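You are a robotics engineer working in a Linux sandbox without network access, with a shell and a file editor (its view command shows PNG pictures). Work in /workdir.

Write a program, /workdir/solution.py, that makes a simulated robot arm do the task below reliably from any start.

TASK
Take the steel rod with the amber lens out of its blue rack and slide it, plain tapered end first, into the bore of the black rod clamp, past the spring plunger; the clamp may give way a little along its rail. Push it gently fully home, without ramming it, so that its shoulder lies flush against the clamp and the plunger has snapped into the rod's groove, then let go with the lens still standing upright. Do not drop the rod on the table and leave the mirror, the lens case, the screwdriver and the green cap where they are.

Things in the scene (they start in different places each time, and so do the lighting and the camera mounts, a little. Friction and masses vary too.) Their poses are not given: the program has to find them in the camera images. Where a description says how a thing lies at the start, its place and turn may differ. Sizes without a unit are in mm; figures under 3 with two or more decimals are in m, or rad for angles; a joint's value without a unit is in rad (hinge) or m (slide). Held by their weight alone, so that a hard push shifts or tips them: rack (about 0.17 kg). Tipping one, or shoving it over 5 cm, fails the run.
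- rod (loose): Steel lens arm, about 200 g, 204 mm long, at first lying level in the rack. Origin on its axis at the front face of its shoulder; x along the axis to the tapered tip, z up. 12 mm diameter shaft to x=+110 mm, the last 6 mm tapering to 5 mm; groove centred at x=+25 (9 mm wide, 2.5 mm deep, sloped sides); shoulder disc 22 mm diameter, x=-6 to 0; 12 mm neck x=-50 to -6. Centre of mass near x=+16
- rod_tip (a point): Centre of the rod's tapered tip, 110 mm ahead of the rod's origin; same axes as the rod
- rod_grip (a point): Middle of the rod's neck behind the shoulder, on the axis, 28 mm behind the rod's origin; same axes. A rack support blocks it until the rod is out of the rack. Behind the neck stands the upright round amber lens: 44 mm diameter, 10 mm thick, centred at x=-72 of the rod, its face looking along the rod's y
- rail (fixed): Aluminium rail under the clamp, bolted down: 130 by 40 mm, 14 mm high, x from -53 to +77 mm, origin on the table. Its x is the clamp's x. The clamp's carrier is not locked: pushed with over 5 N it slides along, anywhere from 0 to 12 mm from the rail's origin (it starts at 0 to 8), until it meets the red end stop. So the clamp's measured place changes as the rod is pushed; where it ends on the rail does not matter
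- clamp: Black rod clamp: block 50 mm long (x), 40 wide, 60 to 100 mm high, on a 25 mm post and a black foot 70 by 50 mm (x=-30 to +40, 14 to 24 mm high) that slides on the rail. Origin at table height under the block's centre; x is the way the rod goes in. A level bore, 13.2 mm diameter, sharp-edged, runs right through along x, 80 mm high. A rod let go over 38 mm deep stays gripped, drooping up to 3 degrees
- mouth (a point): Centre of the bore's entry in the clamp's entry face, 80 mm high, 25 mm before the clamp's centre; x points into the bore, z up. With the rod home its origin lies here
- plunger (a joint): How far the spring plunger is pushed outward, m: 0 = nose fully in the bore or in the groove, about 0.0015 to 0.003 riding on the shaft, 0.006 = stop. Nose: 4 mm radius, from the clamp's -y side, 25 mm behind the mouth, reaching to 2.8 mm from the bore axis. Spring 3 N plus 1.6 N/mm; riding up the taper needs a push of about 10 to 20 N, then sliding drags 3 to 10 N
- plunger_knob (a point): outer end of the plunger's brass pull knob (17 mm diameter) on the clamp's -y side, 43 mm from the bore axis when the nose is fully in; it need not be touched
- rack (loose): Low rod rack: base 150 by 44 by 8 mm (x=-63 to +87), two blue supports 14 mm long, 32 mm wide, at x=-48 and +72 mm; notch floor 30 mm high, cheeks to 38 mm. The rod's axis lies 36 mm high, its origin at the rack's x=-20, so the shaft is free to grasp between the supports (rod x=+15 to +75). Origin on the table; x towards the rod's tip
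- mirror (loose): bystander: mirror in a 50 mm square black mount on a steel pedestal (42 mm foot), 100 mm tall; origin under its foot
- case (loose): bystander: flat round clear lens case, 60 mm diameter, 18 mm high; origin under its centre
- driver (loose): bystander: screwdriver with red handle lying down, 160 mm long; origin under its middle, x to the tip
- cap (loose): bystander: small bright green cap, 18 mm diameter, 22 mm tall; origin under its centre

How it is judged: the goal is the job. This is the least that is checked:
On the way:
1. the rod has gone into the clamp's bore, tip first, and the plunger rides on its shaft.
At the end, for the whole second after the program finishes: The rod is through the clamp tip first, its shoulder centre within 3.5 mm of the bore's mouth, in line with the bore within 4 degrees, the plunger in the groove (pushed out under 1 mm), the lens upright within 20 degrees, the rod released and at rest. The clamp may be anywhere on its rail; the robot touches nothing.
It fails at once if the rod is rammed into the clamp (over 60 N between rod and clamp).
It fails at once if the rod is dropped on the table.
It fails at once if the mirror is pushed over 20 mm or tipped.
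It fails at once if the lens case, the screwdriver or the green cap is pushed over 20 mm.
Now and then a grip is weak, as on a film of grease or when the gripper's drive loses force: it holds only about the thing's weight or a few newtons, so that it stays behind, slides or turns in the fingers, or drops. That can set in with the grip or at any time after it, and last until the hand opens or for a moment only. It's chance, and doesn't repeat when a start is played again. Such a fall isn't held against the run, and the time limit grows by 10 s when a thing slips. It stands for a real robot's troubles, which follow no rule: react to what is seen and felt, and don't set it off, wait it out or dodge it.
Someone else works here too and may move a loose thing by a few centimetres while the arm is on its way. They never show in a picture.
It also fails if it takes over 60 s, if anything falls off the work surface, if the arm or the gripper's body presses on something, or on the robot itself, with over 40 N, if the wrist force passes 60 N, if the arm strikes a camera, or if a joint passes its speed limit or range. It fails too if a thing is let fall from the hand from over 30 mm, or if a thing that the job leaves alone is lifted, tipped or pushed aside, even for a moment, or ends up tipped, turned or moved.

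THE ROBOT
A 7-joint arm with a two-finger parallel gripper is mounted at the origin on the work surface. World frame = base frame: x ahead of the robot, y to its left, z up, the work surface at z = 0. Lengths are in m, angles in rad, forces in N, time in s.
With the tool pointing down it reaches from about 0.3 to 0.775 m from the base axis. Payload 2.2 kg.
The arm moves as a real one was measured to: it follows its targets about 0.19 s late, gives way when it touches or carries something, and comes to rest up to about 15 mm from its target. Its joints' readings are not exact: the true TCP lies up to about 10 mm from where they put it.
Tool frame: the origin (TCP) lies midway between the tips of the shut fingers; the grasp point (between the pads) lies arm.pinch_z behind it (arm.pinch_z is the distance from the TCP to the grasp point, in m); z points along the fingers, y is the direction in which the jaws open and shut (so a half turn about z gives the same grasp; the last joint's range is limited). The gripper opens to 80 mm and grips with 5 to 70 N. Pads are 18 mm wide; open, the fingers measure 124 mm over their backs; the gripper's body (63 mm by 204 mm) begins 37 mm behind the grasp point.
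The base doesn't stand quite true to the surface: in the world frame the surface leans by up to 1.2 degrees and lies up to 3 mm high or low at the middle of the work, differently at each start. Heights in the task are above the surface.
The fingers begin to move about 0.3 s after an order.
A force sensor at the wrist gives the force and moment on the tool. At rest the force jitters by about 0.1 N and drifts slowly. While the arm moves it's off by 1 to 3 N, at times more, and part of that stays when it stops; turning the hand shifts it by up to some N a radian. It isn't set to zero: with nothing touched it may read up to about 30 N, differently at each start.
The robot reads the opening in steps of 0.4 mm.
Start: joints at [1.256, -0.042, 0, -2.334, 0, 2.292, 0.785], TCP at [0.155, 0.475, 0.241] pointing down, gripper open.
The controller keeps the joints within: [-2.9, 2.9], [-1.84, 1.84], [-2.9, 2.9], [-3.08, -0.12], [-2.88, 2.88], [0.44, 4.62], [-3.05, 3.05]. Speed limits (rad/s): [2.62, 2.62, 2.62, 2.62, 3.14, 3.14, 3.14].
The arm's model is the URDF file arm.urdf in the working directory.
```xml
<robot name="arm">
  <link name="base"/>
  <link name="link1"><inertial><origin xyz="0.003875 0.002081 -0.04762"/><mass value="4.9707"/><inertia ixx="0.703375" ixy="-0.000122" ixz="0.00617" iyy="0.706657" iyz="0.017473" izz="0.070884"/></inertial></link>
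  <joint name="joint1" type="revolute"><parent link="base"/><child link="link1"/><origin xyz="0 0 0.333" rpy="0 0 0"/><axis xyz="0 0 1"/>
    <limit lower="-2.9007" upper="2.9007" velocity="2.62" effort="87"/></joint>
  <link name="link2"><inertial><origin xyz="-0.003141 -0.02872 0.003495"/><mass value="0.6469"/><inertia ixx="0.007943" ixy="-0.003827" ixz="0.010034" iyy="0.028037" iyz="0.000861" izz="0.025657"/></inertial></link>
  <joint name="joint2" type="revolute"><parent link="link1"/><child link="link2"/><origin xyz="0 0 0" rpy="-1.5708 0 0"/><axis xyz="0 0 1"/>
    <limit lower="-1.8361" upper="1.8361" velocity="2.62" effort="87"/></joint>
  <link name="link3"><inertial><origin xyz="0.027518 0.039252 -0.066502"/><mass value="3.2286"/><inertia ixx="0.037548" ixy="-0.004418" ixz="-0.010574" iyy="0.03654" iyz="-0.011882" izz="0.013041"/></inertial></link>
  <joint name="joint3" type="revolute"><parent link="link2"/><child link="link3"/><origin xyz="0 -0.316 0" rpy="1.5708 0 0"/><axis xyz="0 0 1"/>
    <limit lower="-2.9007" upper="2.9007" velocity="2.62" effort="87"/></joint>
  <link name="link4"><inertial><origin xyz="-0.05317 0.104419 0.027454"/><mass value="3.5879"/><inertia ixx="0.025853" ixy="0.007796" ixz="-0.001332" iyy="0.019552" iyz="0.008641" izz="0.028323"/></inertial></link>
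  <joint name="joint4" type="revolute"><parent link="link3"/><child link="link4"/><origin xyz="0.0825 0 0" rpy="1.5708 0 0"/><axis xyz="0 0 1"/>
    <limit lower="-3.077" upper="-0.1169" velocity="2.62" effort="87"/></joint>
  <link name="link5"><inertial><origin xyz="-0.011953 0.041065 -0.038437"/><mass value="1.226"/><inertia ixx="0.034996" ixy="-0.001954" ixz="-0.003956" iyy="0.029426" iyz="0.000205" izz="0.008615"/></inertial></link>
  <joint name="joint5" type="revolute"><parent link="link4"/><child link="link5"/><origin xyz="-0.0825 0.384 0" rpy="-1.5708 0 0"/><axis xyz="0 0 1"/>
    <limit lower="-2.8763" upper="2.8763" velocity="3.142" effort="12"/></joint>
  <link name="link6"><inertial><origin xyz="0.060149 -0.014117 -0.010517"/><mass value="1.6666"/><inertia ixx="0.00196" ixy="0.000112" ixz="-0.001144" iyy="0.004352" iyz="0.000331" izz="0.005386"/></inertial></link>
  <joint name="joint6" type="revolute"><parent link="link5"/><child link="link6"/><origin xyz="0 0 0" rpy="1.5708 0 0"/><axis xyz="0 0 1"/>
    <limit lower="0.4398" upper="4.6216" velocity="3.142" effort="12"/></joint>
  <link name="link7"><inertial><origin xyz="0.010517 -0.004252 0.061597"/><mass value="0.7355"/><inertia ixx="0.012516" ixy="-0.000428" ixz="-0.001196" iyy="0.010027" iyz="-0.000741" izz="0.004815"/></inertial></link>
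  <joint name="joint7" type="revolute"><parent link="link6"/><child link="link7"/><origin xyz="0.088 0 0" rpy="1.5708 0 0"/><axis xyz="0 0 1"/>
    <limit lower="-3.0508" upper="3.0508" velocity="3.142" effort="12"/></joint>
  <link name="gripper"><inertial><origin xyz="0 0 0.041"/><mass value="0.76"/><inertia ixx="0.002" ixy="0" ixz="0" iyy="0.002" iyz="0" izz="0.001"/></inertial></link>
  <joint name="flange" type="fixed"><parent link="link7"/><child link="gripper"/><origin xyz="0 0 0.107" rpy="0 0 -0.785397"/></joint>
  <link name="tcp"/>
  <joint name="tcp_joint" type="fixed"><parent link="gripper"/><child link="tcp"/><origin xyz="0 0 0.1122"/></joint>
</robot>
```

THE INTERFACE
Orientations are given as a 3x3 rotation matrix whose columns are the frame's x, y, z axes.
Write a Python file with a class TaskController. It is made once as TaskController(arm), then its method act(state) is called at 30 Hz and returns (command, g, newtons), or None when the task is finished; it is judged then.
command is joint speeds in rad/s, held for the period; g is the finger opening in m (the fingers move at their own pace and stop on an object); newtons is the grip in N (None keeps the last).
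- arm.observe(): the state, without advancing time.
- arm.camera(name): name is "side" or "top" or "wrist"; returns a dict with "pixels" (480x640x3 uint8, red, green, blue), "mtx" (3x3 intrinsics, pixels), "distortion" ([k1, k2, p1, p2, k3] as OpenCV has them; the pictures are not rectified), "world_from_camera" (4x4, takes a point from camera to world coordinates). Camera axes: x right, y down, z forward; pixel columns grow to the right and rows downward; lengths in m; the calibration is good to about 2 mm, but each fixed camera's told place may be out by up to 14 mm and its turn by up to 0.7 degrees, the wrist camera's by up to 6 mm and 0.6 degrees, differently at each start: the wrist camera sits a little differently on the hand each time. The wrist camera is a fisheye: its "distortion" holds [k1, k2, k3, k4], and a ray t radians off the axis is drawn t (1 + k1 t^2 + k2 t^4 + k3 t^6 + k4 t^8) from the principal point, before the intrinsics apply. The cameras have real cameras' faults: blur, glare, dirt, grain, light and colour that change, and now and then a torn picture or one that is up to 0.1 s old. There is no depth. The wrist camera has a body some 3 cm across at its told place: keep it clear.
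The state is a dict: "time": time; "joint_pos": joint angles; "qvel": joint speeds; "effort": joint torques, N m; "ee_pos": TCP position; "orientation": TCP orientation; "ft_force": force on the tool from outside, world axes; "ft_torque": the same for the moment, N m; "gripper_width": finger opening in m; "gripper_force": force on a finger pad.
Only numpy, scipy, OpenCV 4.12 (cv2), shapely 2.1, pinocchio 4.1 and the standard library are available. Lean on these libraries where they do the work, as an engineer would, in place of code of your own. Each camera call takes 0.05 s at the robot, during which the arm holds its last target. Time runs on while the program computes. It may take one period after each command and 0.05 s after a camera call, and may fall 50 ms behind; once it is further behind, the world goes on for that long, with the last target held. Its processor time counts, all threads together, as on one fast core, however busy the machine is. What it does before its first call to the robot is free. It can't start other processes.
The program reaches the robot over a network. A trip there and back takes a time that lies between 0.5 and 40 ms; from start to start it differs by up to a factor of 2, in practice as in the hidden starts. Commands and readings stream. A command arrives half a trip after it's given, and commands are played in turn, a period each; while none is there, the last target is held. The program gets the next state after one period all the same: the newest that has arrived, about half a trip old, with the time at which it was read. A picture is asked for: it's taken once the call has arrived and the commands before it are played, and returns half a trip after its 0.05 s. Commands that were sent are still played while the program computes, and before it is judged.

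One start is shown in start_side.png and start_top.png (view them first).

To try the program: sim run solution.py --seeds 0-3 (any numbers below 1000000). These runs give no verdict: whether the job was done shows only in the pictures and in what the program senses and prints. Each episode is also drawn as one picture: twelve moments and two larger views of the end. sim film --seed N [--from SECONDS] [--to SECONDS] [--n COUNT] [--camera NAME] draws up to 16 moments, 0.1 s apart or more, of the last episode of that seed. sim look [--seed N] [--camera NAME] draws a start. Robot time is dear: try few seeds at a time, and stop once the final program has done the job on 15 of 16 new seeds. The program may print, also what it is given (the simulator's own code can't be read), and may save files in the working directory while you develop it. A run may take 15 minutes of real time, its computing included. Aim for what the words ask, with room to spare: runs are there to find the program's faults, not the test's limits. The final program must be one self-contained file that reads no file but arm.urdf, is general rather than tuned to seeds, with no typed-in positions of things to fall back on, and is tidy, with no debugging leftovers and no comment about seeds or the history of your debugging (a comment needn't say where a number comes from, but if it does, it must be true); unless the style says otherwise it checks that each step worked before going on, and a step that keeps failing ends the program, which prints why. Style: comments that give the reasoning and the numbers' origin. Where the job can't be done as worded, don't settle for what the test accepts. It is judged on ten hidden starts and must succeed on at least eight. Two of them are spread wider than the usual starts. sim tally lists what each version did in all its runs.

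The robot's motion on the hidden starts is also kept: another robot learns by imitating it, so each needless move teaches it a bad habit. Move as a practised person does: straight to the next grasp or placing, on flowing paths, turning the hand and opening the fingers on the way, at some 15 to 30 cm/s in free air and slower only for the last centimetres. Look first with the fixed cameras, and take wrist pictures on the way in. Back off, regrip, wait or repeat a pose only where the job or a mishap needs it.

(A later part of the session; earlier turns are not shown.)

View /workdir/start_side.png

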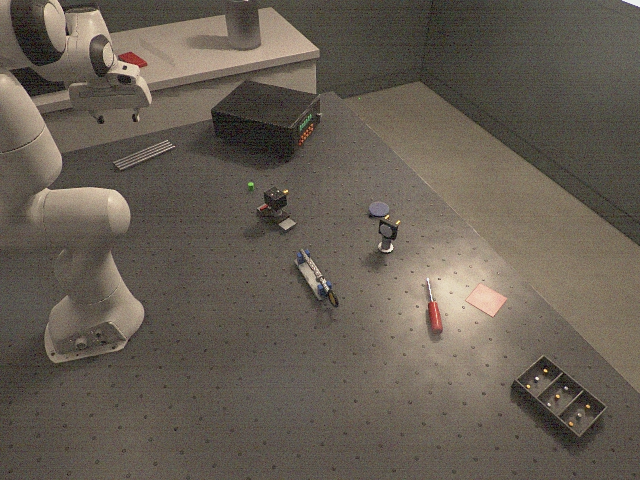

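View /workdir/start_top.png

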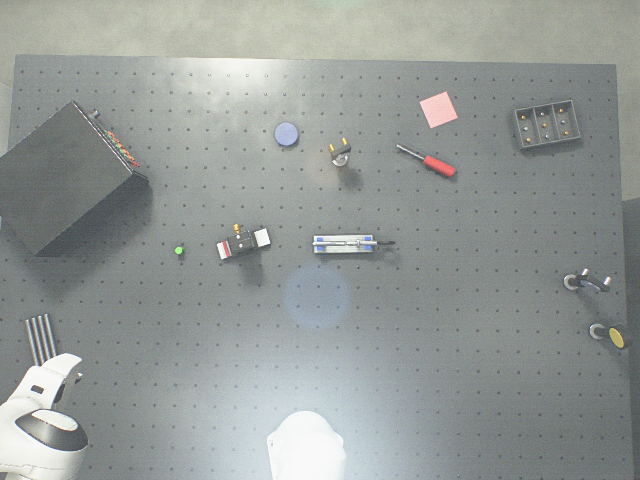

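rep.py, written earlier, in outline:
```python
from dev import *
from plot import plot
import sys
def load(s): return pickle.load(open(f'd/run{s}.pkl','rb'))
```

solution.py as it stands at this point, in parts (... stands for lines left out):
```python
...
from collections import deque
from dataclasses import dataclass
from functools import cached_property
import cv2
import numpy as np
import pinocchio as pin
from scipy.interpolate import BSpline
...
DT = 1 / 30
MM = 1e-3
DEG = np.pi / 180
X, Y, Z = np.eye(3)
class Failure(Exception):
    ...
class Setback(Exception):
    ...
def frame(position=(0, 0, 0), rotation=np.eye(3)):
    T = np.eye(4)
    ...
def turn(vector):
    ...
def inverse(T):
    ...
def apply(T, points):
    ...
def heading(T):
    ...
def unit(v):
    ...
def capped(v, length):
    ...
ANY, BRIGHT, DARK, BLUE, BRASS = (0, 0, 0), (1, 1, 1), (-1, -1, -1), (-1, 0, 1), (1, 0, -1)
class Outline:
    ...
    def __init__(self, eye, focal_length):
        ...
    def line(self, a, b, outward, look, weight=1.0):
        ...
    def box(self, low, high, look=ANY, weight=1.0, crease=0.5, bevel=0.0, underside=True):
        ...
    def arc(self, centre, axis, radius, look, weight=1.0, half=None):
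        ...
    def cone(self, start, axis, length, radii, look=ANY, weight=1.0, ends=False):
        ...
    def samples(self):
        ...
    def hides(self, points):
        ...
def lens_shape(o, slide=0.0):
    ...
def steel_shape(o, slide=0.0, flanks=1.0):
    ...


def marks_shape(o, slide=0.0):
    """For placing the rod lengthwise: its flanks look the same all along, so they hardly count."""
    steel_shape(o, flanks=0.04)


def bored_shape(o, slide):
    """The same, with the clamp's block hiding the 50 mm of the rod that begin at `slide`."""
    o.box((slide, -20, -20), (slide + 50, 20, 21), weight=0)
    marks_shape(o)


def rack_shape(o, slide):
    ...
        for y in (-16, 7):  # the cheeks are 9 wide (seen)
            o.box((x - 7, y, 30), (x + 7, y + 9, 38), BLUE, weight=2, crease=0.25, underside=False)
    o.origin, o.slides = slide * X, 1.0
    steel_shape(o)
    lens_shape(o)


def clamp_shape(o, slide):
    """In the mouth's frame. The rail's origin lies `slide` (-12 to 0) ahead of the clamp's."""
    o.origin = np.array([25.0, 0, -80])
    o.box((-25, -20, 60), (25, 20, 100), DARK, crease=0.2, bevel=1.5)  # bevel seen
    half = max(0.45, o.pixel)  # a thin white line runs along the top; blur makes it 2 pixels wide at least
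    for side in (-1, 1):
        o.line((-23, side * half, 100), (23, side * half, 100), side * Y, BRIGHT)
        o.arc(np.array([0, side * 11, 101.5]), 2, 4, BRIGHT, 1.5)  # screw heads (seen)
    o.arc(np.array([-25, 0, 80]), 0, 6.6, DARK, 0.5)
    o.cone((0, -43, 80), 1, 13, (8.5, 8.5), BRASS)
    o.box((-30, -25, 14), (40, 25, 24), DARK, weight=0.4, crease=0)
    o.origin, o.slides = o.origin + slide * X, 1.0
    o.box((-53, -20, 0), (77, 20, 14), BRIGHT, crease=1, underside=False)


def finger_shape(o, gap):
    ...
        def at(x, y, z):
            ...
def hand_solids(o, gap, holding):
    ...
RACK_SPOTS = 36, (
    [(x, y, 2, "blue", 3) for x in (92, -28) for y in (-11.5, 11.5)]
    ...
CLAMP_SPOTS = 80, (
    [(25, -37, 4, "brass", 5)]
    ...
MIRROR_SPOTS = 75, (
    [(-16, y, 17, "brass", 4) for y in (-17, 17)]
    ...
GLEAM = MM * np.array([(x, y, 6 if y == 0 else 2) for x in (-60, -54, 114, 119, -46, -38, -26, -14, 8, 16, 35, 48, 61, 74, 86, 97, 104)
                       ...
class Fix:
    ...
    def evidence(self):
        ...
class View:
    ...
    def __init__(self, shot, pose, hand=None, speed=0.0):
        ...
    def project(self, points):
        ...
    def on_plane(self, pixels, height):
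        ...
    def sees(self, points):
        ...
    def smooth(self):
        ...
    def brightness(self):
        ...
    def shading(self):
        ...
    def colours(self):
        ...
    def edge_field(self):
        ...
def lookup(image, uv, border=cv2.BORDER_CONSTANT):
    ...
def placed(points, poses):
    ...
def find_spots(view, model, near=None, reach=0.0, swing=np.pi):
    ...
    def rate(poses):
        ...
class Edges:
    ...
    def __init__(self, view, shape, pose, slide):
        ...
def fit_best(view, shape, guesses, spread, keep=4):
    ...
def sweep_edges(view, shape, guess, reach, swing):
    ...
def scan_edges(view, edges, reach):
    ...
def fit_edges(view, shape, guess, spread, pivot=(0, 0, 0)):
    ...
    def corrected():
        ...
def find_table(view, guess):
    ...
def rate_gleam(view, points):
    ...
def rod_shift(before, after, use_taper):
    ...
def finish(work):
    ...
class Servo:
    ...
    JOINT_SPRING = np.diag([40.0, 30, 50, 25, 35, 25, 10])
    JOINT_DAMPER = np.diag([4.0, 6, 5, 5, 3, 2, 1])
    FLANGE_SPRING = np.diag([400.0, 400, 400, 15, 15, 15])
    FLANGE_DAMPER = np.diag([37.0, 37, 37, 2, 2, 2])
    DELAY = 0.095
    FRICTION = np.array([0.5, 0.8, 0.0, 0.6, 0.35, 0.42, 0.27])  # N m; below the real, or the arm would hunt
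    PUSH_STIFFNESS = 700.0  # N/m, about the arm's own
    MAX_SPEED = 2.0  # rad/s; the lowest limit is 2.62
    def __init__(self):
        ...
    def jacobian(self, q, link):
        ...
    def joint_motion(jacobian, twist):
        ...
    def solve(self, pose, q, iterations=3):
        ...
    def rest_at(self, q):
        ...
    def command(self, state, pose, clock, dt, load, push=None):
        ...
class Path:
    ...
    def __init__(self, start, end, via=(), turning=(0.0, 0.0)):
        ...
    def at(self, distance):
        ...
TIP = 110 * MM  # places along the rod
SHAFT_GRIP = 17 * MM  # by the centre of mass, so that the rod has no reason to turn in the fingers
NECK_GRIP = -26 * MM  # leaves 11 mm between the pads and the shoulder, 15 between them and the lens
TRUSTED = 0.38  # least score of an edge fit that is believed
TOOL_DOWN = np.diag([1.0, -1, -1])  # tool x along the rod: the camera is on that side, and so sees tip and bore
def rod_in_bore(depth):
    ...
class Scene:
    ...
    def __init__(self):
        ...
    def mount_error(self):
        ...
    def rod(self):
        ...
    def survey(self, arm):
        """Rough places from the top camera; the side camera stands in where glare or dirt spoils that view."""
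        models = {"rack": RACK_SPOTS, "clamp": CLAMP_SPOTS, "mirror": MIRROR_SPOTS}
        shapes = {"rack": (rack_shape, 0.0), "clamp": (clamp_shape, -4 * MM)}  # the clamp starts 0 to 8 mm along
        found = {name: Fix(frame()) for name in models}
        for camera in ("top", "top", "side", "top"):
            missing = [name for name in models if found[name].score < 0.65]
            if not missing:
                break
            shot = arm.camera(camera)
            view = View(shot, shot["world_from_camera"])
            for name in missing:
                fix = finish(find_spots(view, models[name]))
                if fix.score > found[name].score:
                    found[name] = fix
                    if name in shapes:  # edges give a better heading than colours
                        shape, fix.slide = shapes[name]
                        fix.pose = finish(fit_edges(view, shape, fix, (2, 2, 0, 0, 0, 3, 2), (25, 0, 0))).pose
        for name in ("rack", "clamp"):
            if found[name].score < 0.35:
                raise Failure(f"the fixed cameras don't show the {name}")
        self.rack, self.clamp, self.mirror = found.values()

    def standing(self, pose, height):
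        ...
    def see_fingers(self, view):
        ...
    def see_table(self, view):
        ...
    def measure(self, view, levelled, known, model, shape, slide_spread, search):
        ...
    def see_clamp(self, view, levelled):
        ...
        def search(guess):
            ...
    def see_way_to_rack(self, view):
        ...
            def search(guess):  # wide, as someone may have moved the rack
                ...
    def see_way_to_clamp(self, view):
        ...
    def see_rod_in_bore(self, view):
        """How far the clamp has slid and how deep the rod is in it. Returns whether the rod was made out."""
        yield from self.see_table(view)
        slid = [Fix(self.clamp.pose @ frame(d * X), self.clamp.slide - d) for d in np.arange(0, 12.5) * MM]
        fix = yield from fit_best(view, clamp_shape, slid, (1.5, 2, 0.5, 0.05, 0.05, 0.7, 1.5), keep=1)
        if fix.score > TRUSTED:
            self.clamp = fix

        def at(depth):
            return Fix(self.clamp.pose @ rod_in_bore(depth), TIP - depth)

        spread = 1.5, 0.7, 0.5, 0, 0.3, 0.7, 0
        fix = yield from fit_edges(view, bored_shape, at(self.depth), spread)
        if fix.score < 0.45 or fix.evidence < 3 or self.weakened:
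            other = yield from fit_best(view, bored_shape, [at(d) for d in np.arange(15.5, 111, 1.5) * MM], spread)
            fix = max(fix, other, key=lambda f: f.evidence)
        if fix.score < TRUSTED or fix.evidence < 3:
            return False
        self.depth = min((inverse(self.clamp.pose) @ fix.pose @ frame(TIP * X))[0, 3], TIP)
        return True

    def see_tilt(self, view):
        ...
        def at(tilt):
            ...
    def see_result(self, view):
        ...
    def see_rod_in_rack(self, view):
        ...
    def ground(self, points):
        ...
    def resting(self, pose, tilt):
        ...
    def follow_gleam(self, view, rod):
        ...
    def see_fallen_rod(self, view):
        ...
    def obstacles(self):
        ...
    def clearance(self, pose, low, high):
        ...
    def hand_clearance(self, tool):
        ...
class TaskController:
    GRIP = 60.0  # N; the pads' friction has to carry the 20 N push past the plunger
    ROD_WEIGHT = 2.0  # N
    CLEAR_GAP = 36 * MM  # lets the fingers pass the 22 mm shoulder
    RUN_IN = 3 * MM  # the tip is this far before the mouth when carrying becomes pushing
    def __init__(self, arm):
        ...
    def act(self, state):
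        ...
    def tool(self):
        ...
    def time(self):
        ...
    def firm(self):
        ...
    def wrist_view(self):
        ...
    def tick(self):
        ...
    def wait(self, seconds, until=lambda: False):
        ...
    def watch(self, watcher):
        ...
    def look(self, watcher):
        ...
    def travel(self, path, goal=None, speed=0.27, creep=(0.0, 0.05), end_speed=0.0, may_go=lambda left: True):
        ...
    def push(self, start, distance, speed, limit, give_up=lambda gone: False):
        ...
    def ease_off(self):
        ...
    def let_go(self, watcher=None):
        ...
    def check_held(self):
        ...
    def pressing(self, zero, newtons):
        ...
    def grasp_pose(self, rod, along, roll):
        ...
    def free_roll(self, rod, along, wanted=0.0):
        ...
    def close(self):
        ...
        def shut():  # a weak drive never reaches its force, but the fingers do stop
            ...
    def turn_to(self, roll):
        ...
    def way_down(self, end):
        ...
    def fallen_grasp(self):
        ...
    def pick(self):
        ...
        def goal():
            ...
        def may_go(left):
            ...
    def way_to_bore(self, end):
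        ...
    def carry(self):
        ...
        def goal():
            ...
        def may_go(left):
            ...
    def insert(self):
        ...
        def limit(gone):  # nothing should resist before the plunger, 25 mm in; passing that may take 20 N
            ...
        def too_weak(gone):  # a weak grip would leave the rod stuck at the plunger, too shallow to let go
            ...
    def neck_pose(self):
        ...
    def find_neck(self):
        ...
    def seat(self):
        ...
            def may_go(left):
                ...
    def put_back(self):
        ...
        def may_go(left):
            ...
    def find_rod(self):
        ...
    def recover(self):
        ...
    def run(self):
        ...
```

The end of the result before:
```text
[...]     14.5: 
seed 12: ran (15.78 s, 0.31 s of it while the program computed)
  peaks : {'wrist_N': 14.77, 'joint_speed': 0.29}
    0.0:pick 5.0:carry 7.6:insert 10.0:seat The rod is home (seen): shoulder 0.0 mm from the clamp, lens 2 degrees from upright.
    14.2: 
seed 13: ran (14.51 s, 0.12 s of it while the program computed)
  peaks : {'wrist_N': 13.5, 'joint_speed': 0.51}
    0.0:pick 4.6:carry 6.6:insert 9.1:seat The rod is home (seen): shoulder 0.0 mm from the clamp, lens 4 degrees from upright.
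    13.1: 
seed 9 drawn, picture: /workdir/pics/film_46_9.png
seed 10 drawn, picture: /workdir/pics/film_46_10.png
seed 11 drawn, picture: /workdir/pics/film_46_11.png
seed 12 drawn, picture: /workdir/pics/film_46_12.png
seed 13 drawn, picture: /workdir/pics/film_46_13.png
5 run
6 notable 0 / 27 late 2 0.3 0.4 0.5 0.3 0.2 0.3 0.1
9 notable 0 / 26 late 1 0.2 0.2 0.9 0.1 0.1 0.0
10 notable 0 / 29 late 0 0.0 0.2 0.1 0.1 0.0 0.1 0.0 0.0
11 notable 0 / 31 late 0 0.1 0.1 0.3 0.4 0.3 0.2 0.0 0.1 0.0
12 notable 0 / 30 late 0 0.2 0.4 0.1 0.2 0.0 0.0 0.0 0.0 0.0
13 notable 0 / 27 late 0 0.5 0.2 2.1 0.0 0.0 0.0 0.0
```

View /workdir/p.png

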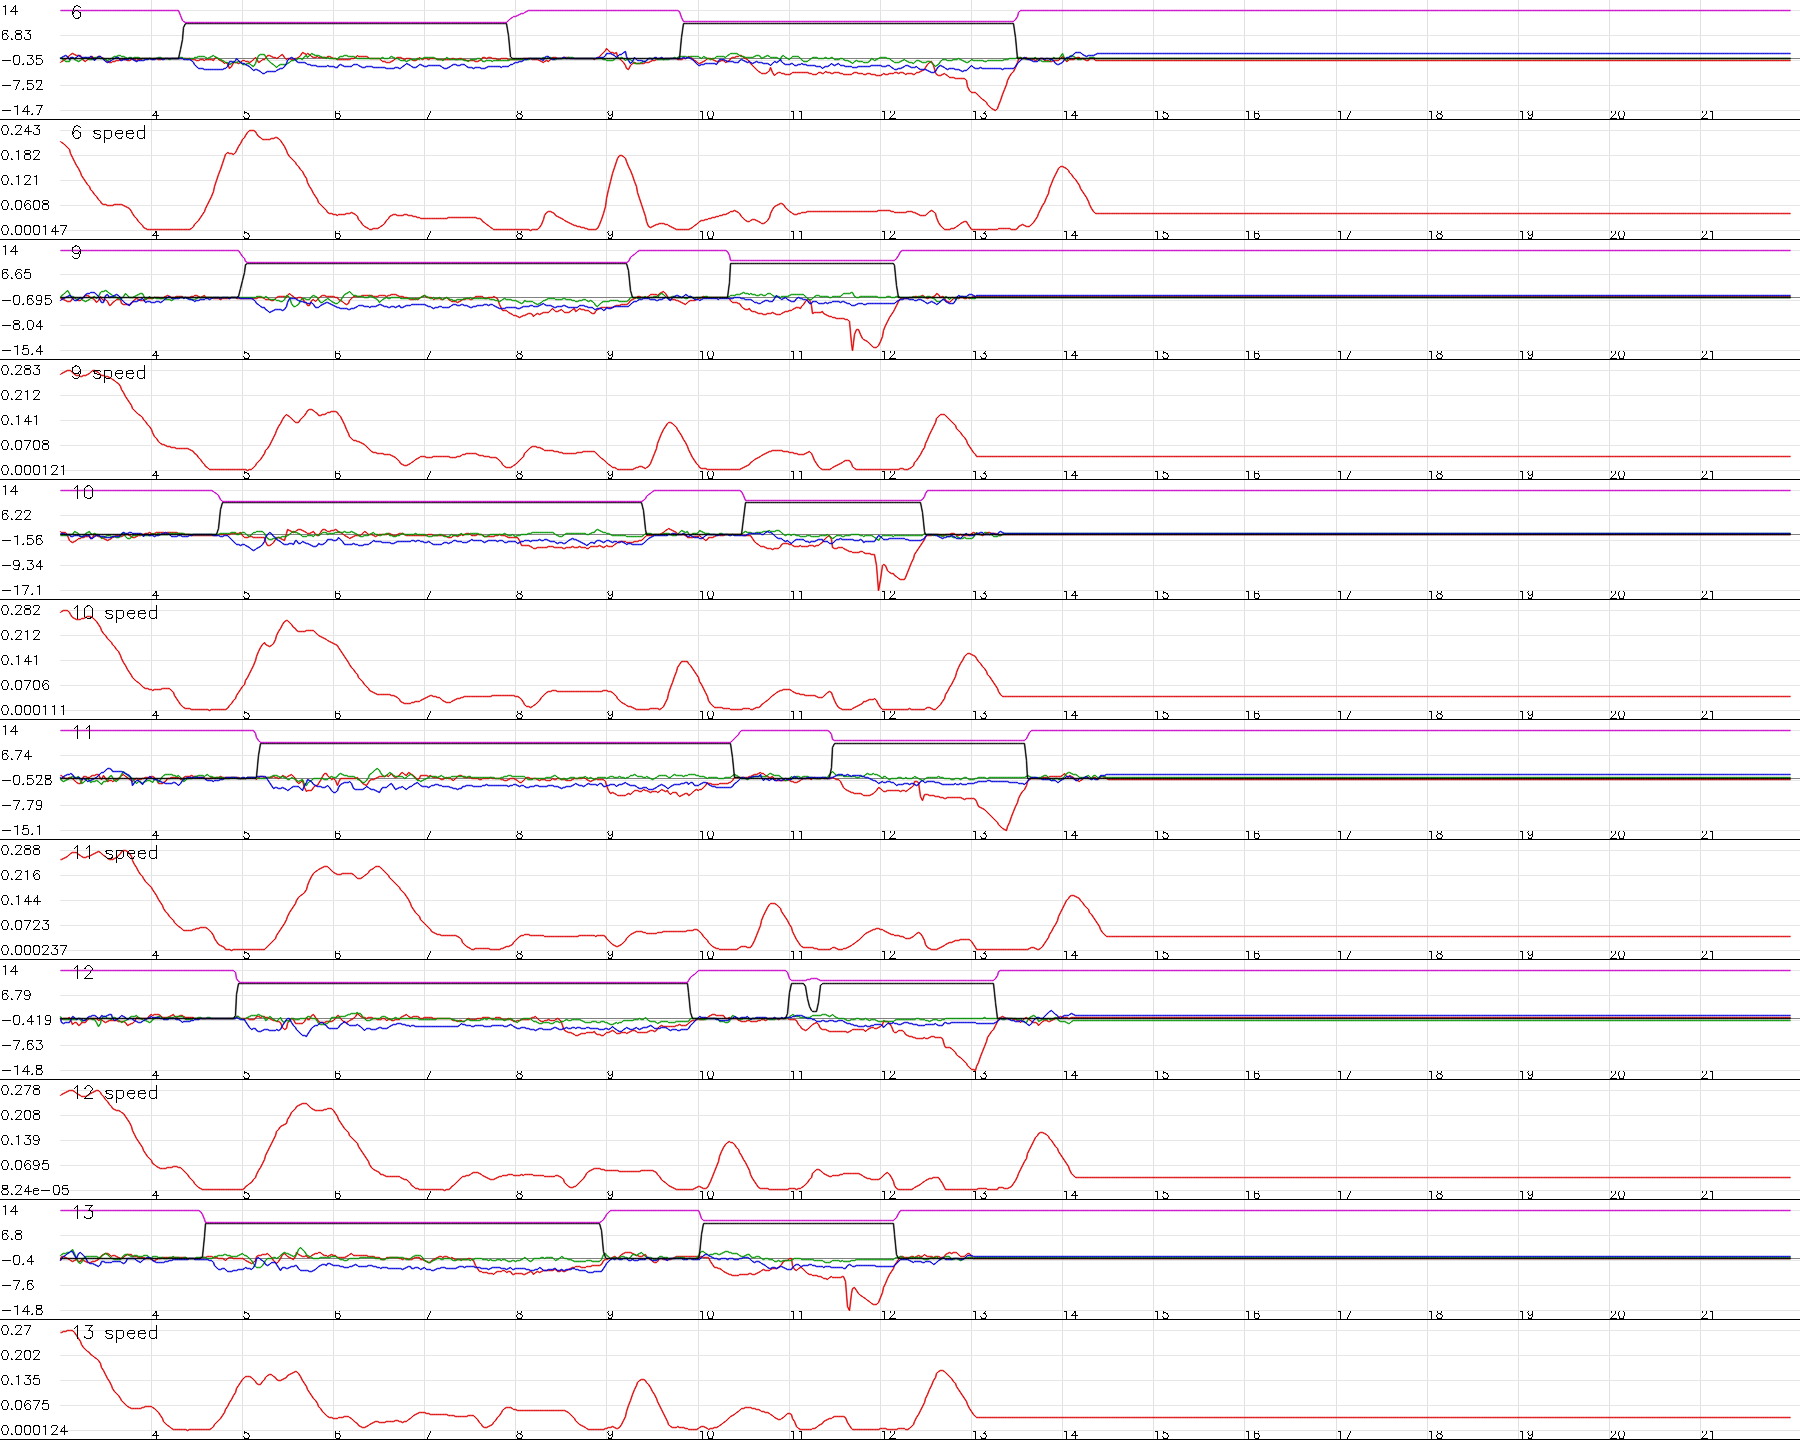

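```bash
cd /workdir; cat > t7.py <<'E'
from rep import *
o=[]
for s in sys.argv[1:]:
    L=load(s);print('seed',s)
    F=[f for f in L['fits'] if f['shape']=='clamp_shape' and f['i']>=0 and f['hand'][2] is not None];seen={}
    for f in F:
        if f['i'] not in seen or f['fix']['score']>seen[f['i']]['fix']['score']: seen[f['i']]=f
    for i,f in seen.items():
        x=Fix(**f['fix']);sh=L['shots'][i];print('  ',i,f"t={sh['t']:.1f} v={sh['speed']:.2f} d={np.linalg.norm(x.pose[:3,3]-f['pose'][:3,3]):.3f}",desc(x),'tip',apply(inverse(x.pose)@f['hand'][0]@f['hand'][2],.11*X)*1e3)
    for f in list(seen.values())[-3:]:
        im=draw(vw(L,f),[(clamp_shape,Fix(**f['fix']))],(320,320));cv2.putText(im,f"{s} {f['i']} {f['fix']['score']:.2f}",(3,15),0,.5,(0,255,255));o.append(im)
    K=[k for k in L['ticks'] if k['ph'].startswith('insert/push')];tip=np.array([apply(inverse(k['clamp'])@frame(k['ee_pos'],k['orientation'])@k['holding'],.11*X)*1e3 for k in K])
    print('   tip at mouth',tip[abs(tip[:,0]).argmin()],'at 15',tip[abs(tip[:,0]-15).argmin()],'at 45',tip[abs(tip[:,0]-45).argmin()])
    for f in L['fits']:
        if f['shape']=='clamp_shape': C=f['fix']
        if f['shape']=='bored_shape': print('   depth %.1f sc %.2f ev %.1f clamp %.2f'%(apply(inverse(C['pose'])@f['fix']['pose'],.11*X)[0]*1e3,f['fix']['score'],Fix(**f['fix']).evidence,C['score']),end=';')
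    print()
sheet(o,6)
E
python t7.py 9 10 11 12 13
```

View /workdir/m.png

View /workdir/pics/film_46_13.png

```text
seed 9
   18 t=5.4 v=0.11 d=0.163 p=[449.26  -2.88  83.66] yaw=103.1 n=[-0.35  0.42] sl=-6.0 sc=0.34/142 tip [ -53.9  -153.57  -32.89]
   19 t=5.7 v=0.15 d=0.162 p=[453.14  -2.51  83.26] yaw=103.0 n=[-0.34  0.47] sl=-5.2 sc=0.25/223 tip [ -47.9  -132.91    3.18]
   20 t=5.9 v=0.16 d=0.129 p=[445.17  -0.51  82.12] yaw=102.4 n=[-0.4   0.71] sl=-10.1 sc=0.24/226 tip [-44.97 -67.83   4.11]
   22 t=6.5 v=0.05 d=0.092 p=[449.64  -0.49  84.51] yaw=102.0 n=[-0.12  0.46] sl=-7.0 sc=0.44/93 tip [-21.57  -0.78  -0.42]
   23 t=6.8 v=0.01 d=0.088 p=[450.54  -2.03  84.74] yaw=102.5 n=[-0.06  0.38] sl=-5.4 sc=0.47/99 tip [-9.98 -1.94  0.18]
   tip at mouth [-0.32  0.95 -1.38] at 15 [14.42  0.04 -0.51] at 45 [44.76 -0.44 -0.85]
   depth 76.2 sc 0.78 ev 8.9 clamp 0.52;   depth 110.1 sc 0.64 ev 8.8 clamp 0.67;
seed 10
   24 t=6.5 v=0.04 d=0.098 p=[493.47  51.43  87.14] yaw=76.8 n=[ 0.31 -0.18] sl=-6.0 sc=0.39/94 tip [-26.22   0.92   1.4 ]
   25 t=6.8 v=0.01 d=0.092 p=[493.78  49.54  87.27] yaw=77.2 n=[ 0.31 -0.18] sl=-3.9 sc=0.50/107 tip [-14.37   0.46   0.88]
   26 t=7.1 v=0.05 d=0.088 p=[494.08  50.24  87.28] yaw=77.2 n=[ 0.3 -0.2] sl=-5.0 sc=0.41/120 tip [-8.63 -0.17 -1.29]
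   tip at mouth [ 0.19 -0.23 -0.54] at 15 [15.34  0.08 -0.27] at 45 [45.09 -0.08 -0.12]
   depth 75.0 sc 0.72 ev 6.0 clamp 0.67;   depth 110.0 sc 0.52 ev 5.0 clamp 0.67;
seed 11
   26 t=7.2 v=0.04 d=0.095 p=[458.42  25.65  80.34] yaw=72.3 n=[-1.57  0.92] sl=-2.7 sc=0.36/99 tip [-23.91  -1.81   0.94]
   27 t=7.5 v=0.00 d=0.092 p=[458.41  24.06  80.46] yaw=72.6 n=[-1.61  0.9 ] sl=-0.8 sc=0.47/113 tip [-14.52  -0.77   1.15]
   28 t=7.8 v=0.00 d=0.091 p=[458.4   24.25  80.38] yaw=72.5 n=[-1.64  0.88] sl=-1.0 sc=0.46/111 tip [-14.7   -0.74   0.49]
   tip at mouth [ 0.41  0.49 -0.25] at 15 [14.86 -0.11  0.08] at 45 [44.67 -0.28  0.13]
   depth 75.5 sc 0.85 ev 7.7 clamp 0.57;   depth 110.3 sc 0.50 ev 5.7 clamp 0.78;
seed 12
   25 t=7.0 v=0.00 d=0.092 p=[551.89  43.57  85.69] yaw=77.9 n=[-1.25  0.85] sl=-2.9 sc=0.42/96 tip [-18.22  -6.43  -0.19]
   tip at mouth [ 0.44  0.24 -1.39] at 15 [15.48 -0.26  0.47] at 45 [45.52 -0.43  0.73]
   depth 75.9 sc 0.78 ev 8.9 clamp 0.62;   depth 110.5 sc 0.42 ev 3.8 clamp 0.71;   depth 72.9 sc 0.25 ev 0.1 clamp 0.71;   depth 69.6 sc 0.31 ev 1.8 clamp 0.71;   depth 110.5 sc 0.42 ev 3.8 clamp 0.71;   depth 70.1 sc 0.28 ev 1.1 clamp 0.71;
seed 13
   22 t=6.0 v=0.03 d=0.090 p=[558.6   37.86  85.95] yaw=81.3 n=[-0.39 -0.26] sl=-1.7 sc=0.43/97 tip [-14.9    5.18   1.29]
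   23 t=6.3 v=0.00 d=0.087 p=[558.77  36.71  86.09] yaw=81.7 n=[-0.45 -0.27] sl=-0.6 sc=0.53/103 tip [-6.46  5.5   1.39]
   tip at mouth [-0.23  1.14  0.22] at 15 [15.56  0.41  0.51] at 45 [45.    0.24  0.37]
   depth 74.3 sc 0.91 ev 11.1 clamp 0.56;   depth 110.2 sc 0.72 ev 10.6 clamp 0.72;
```

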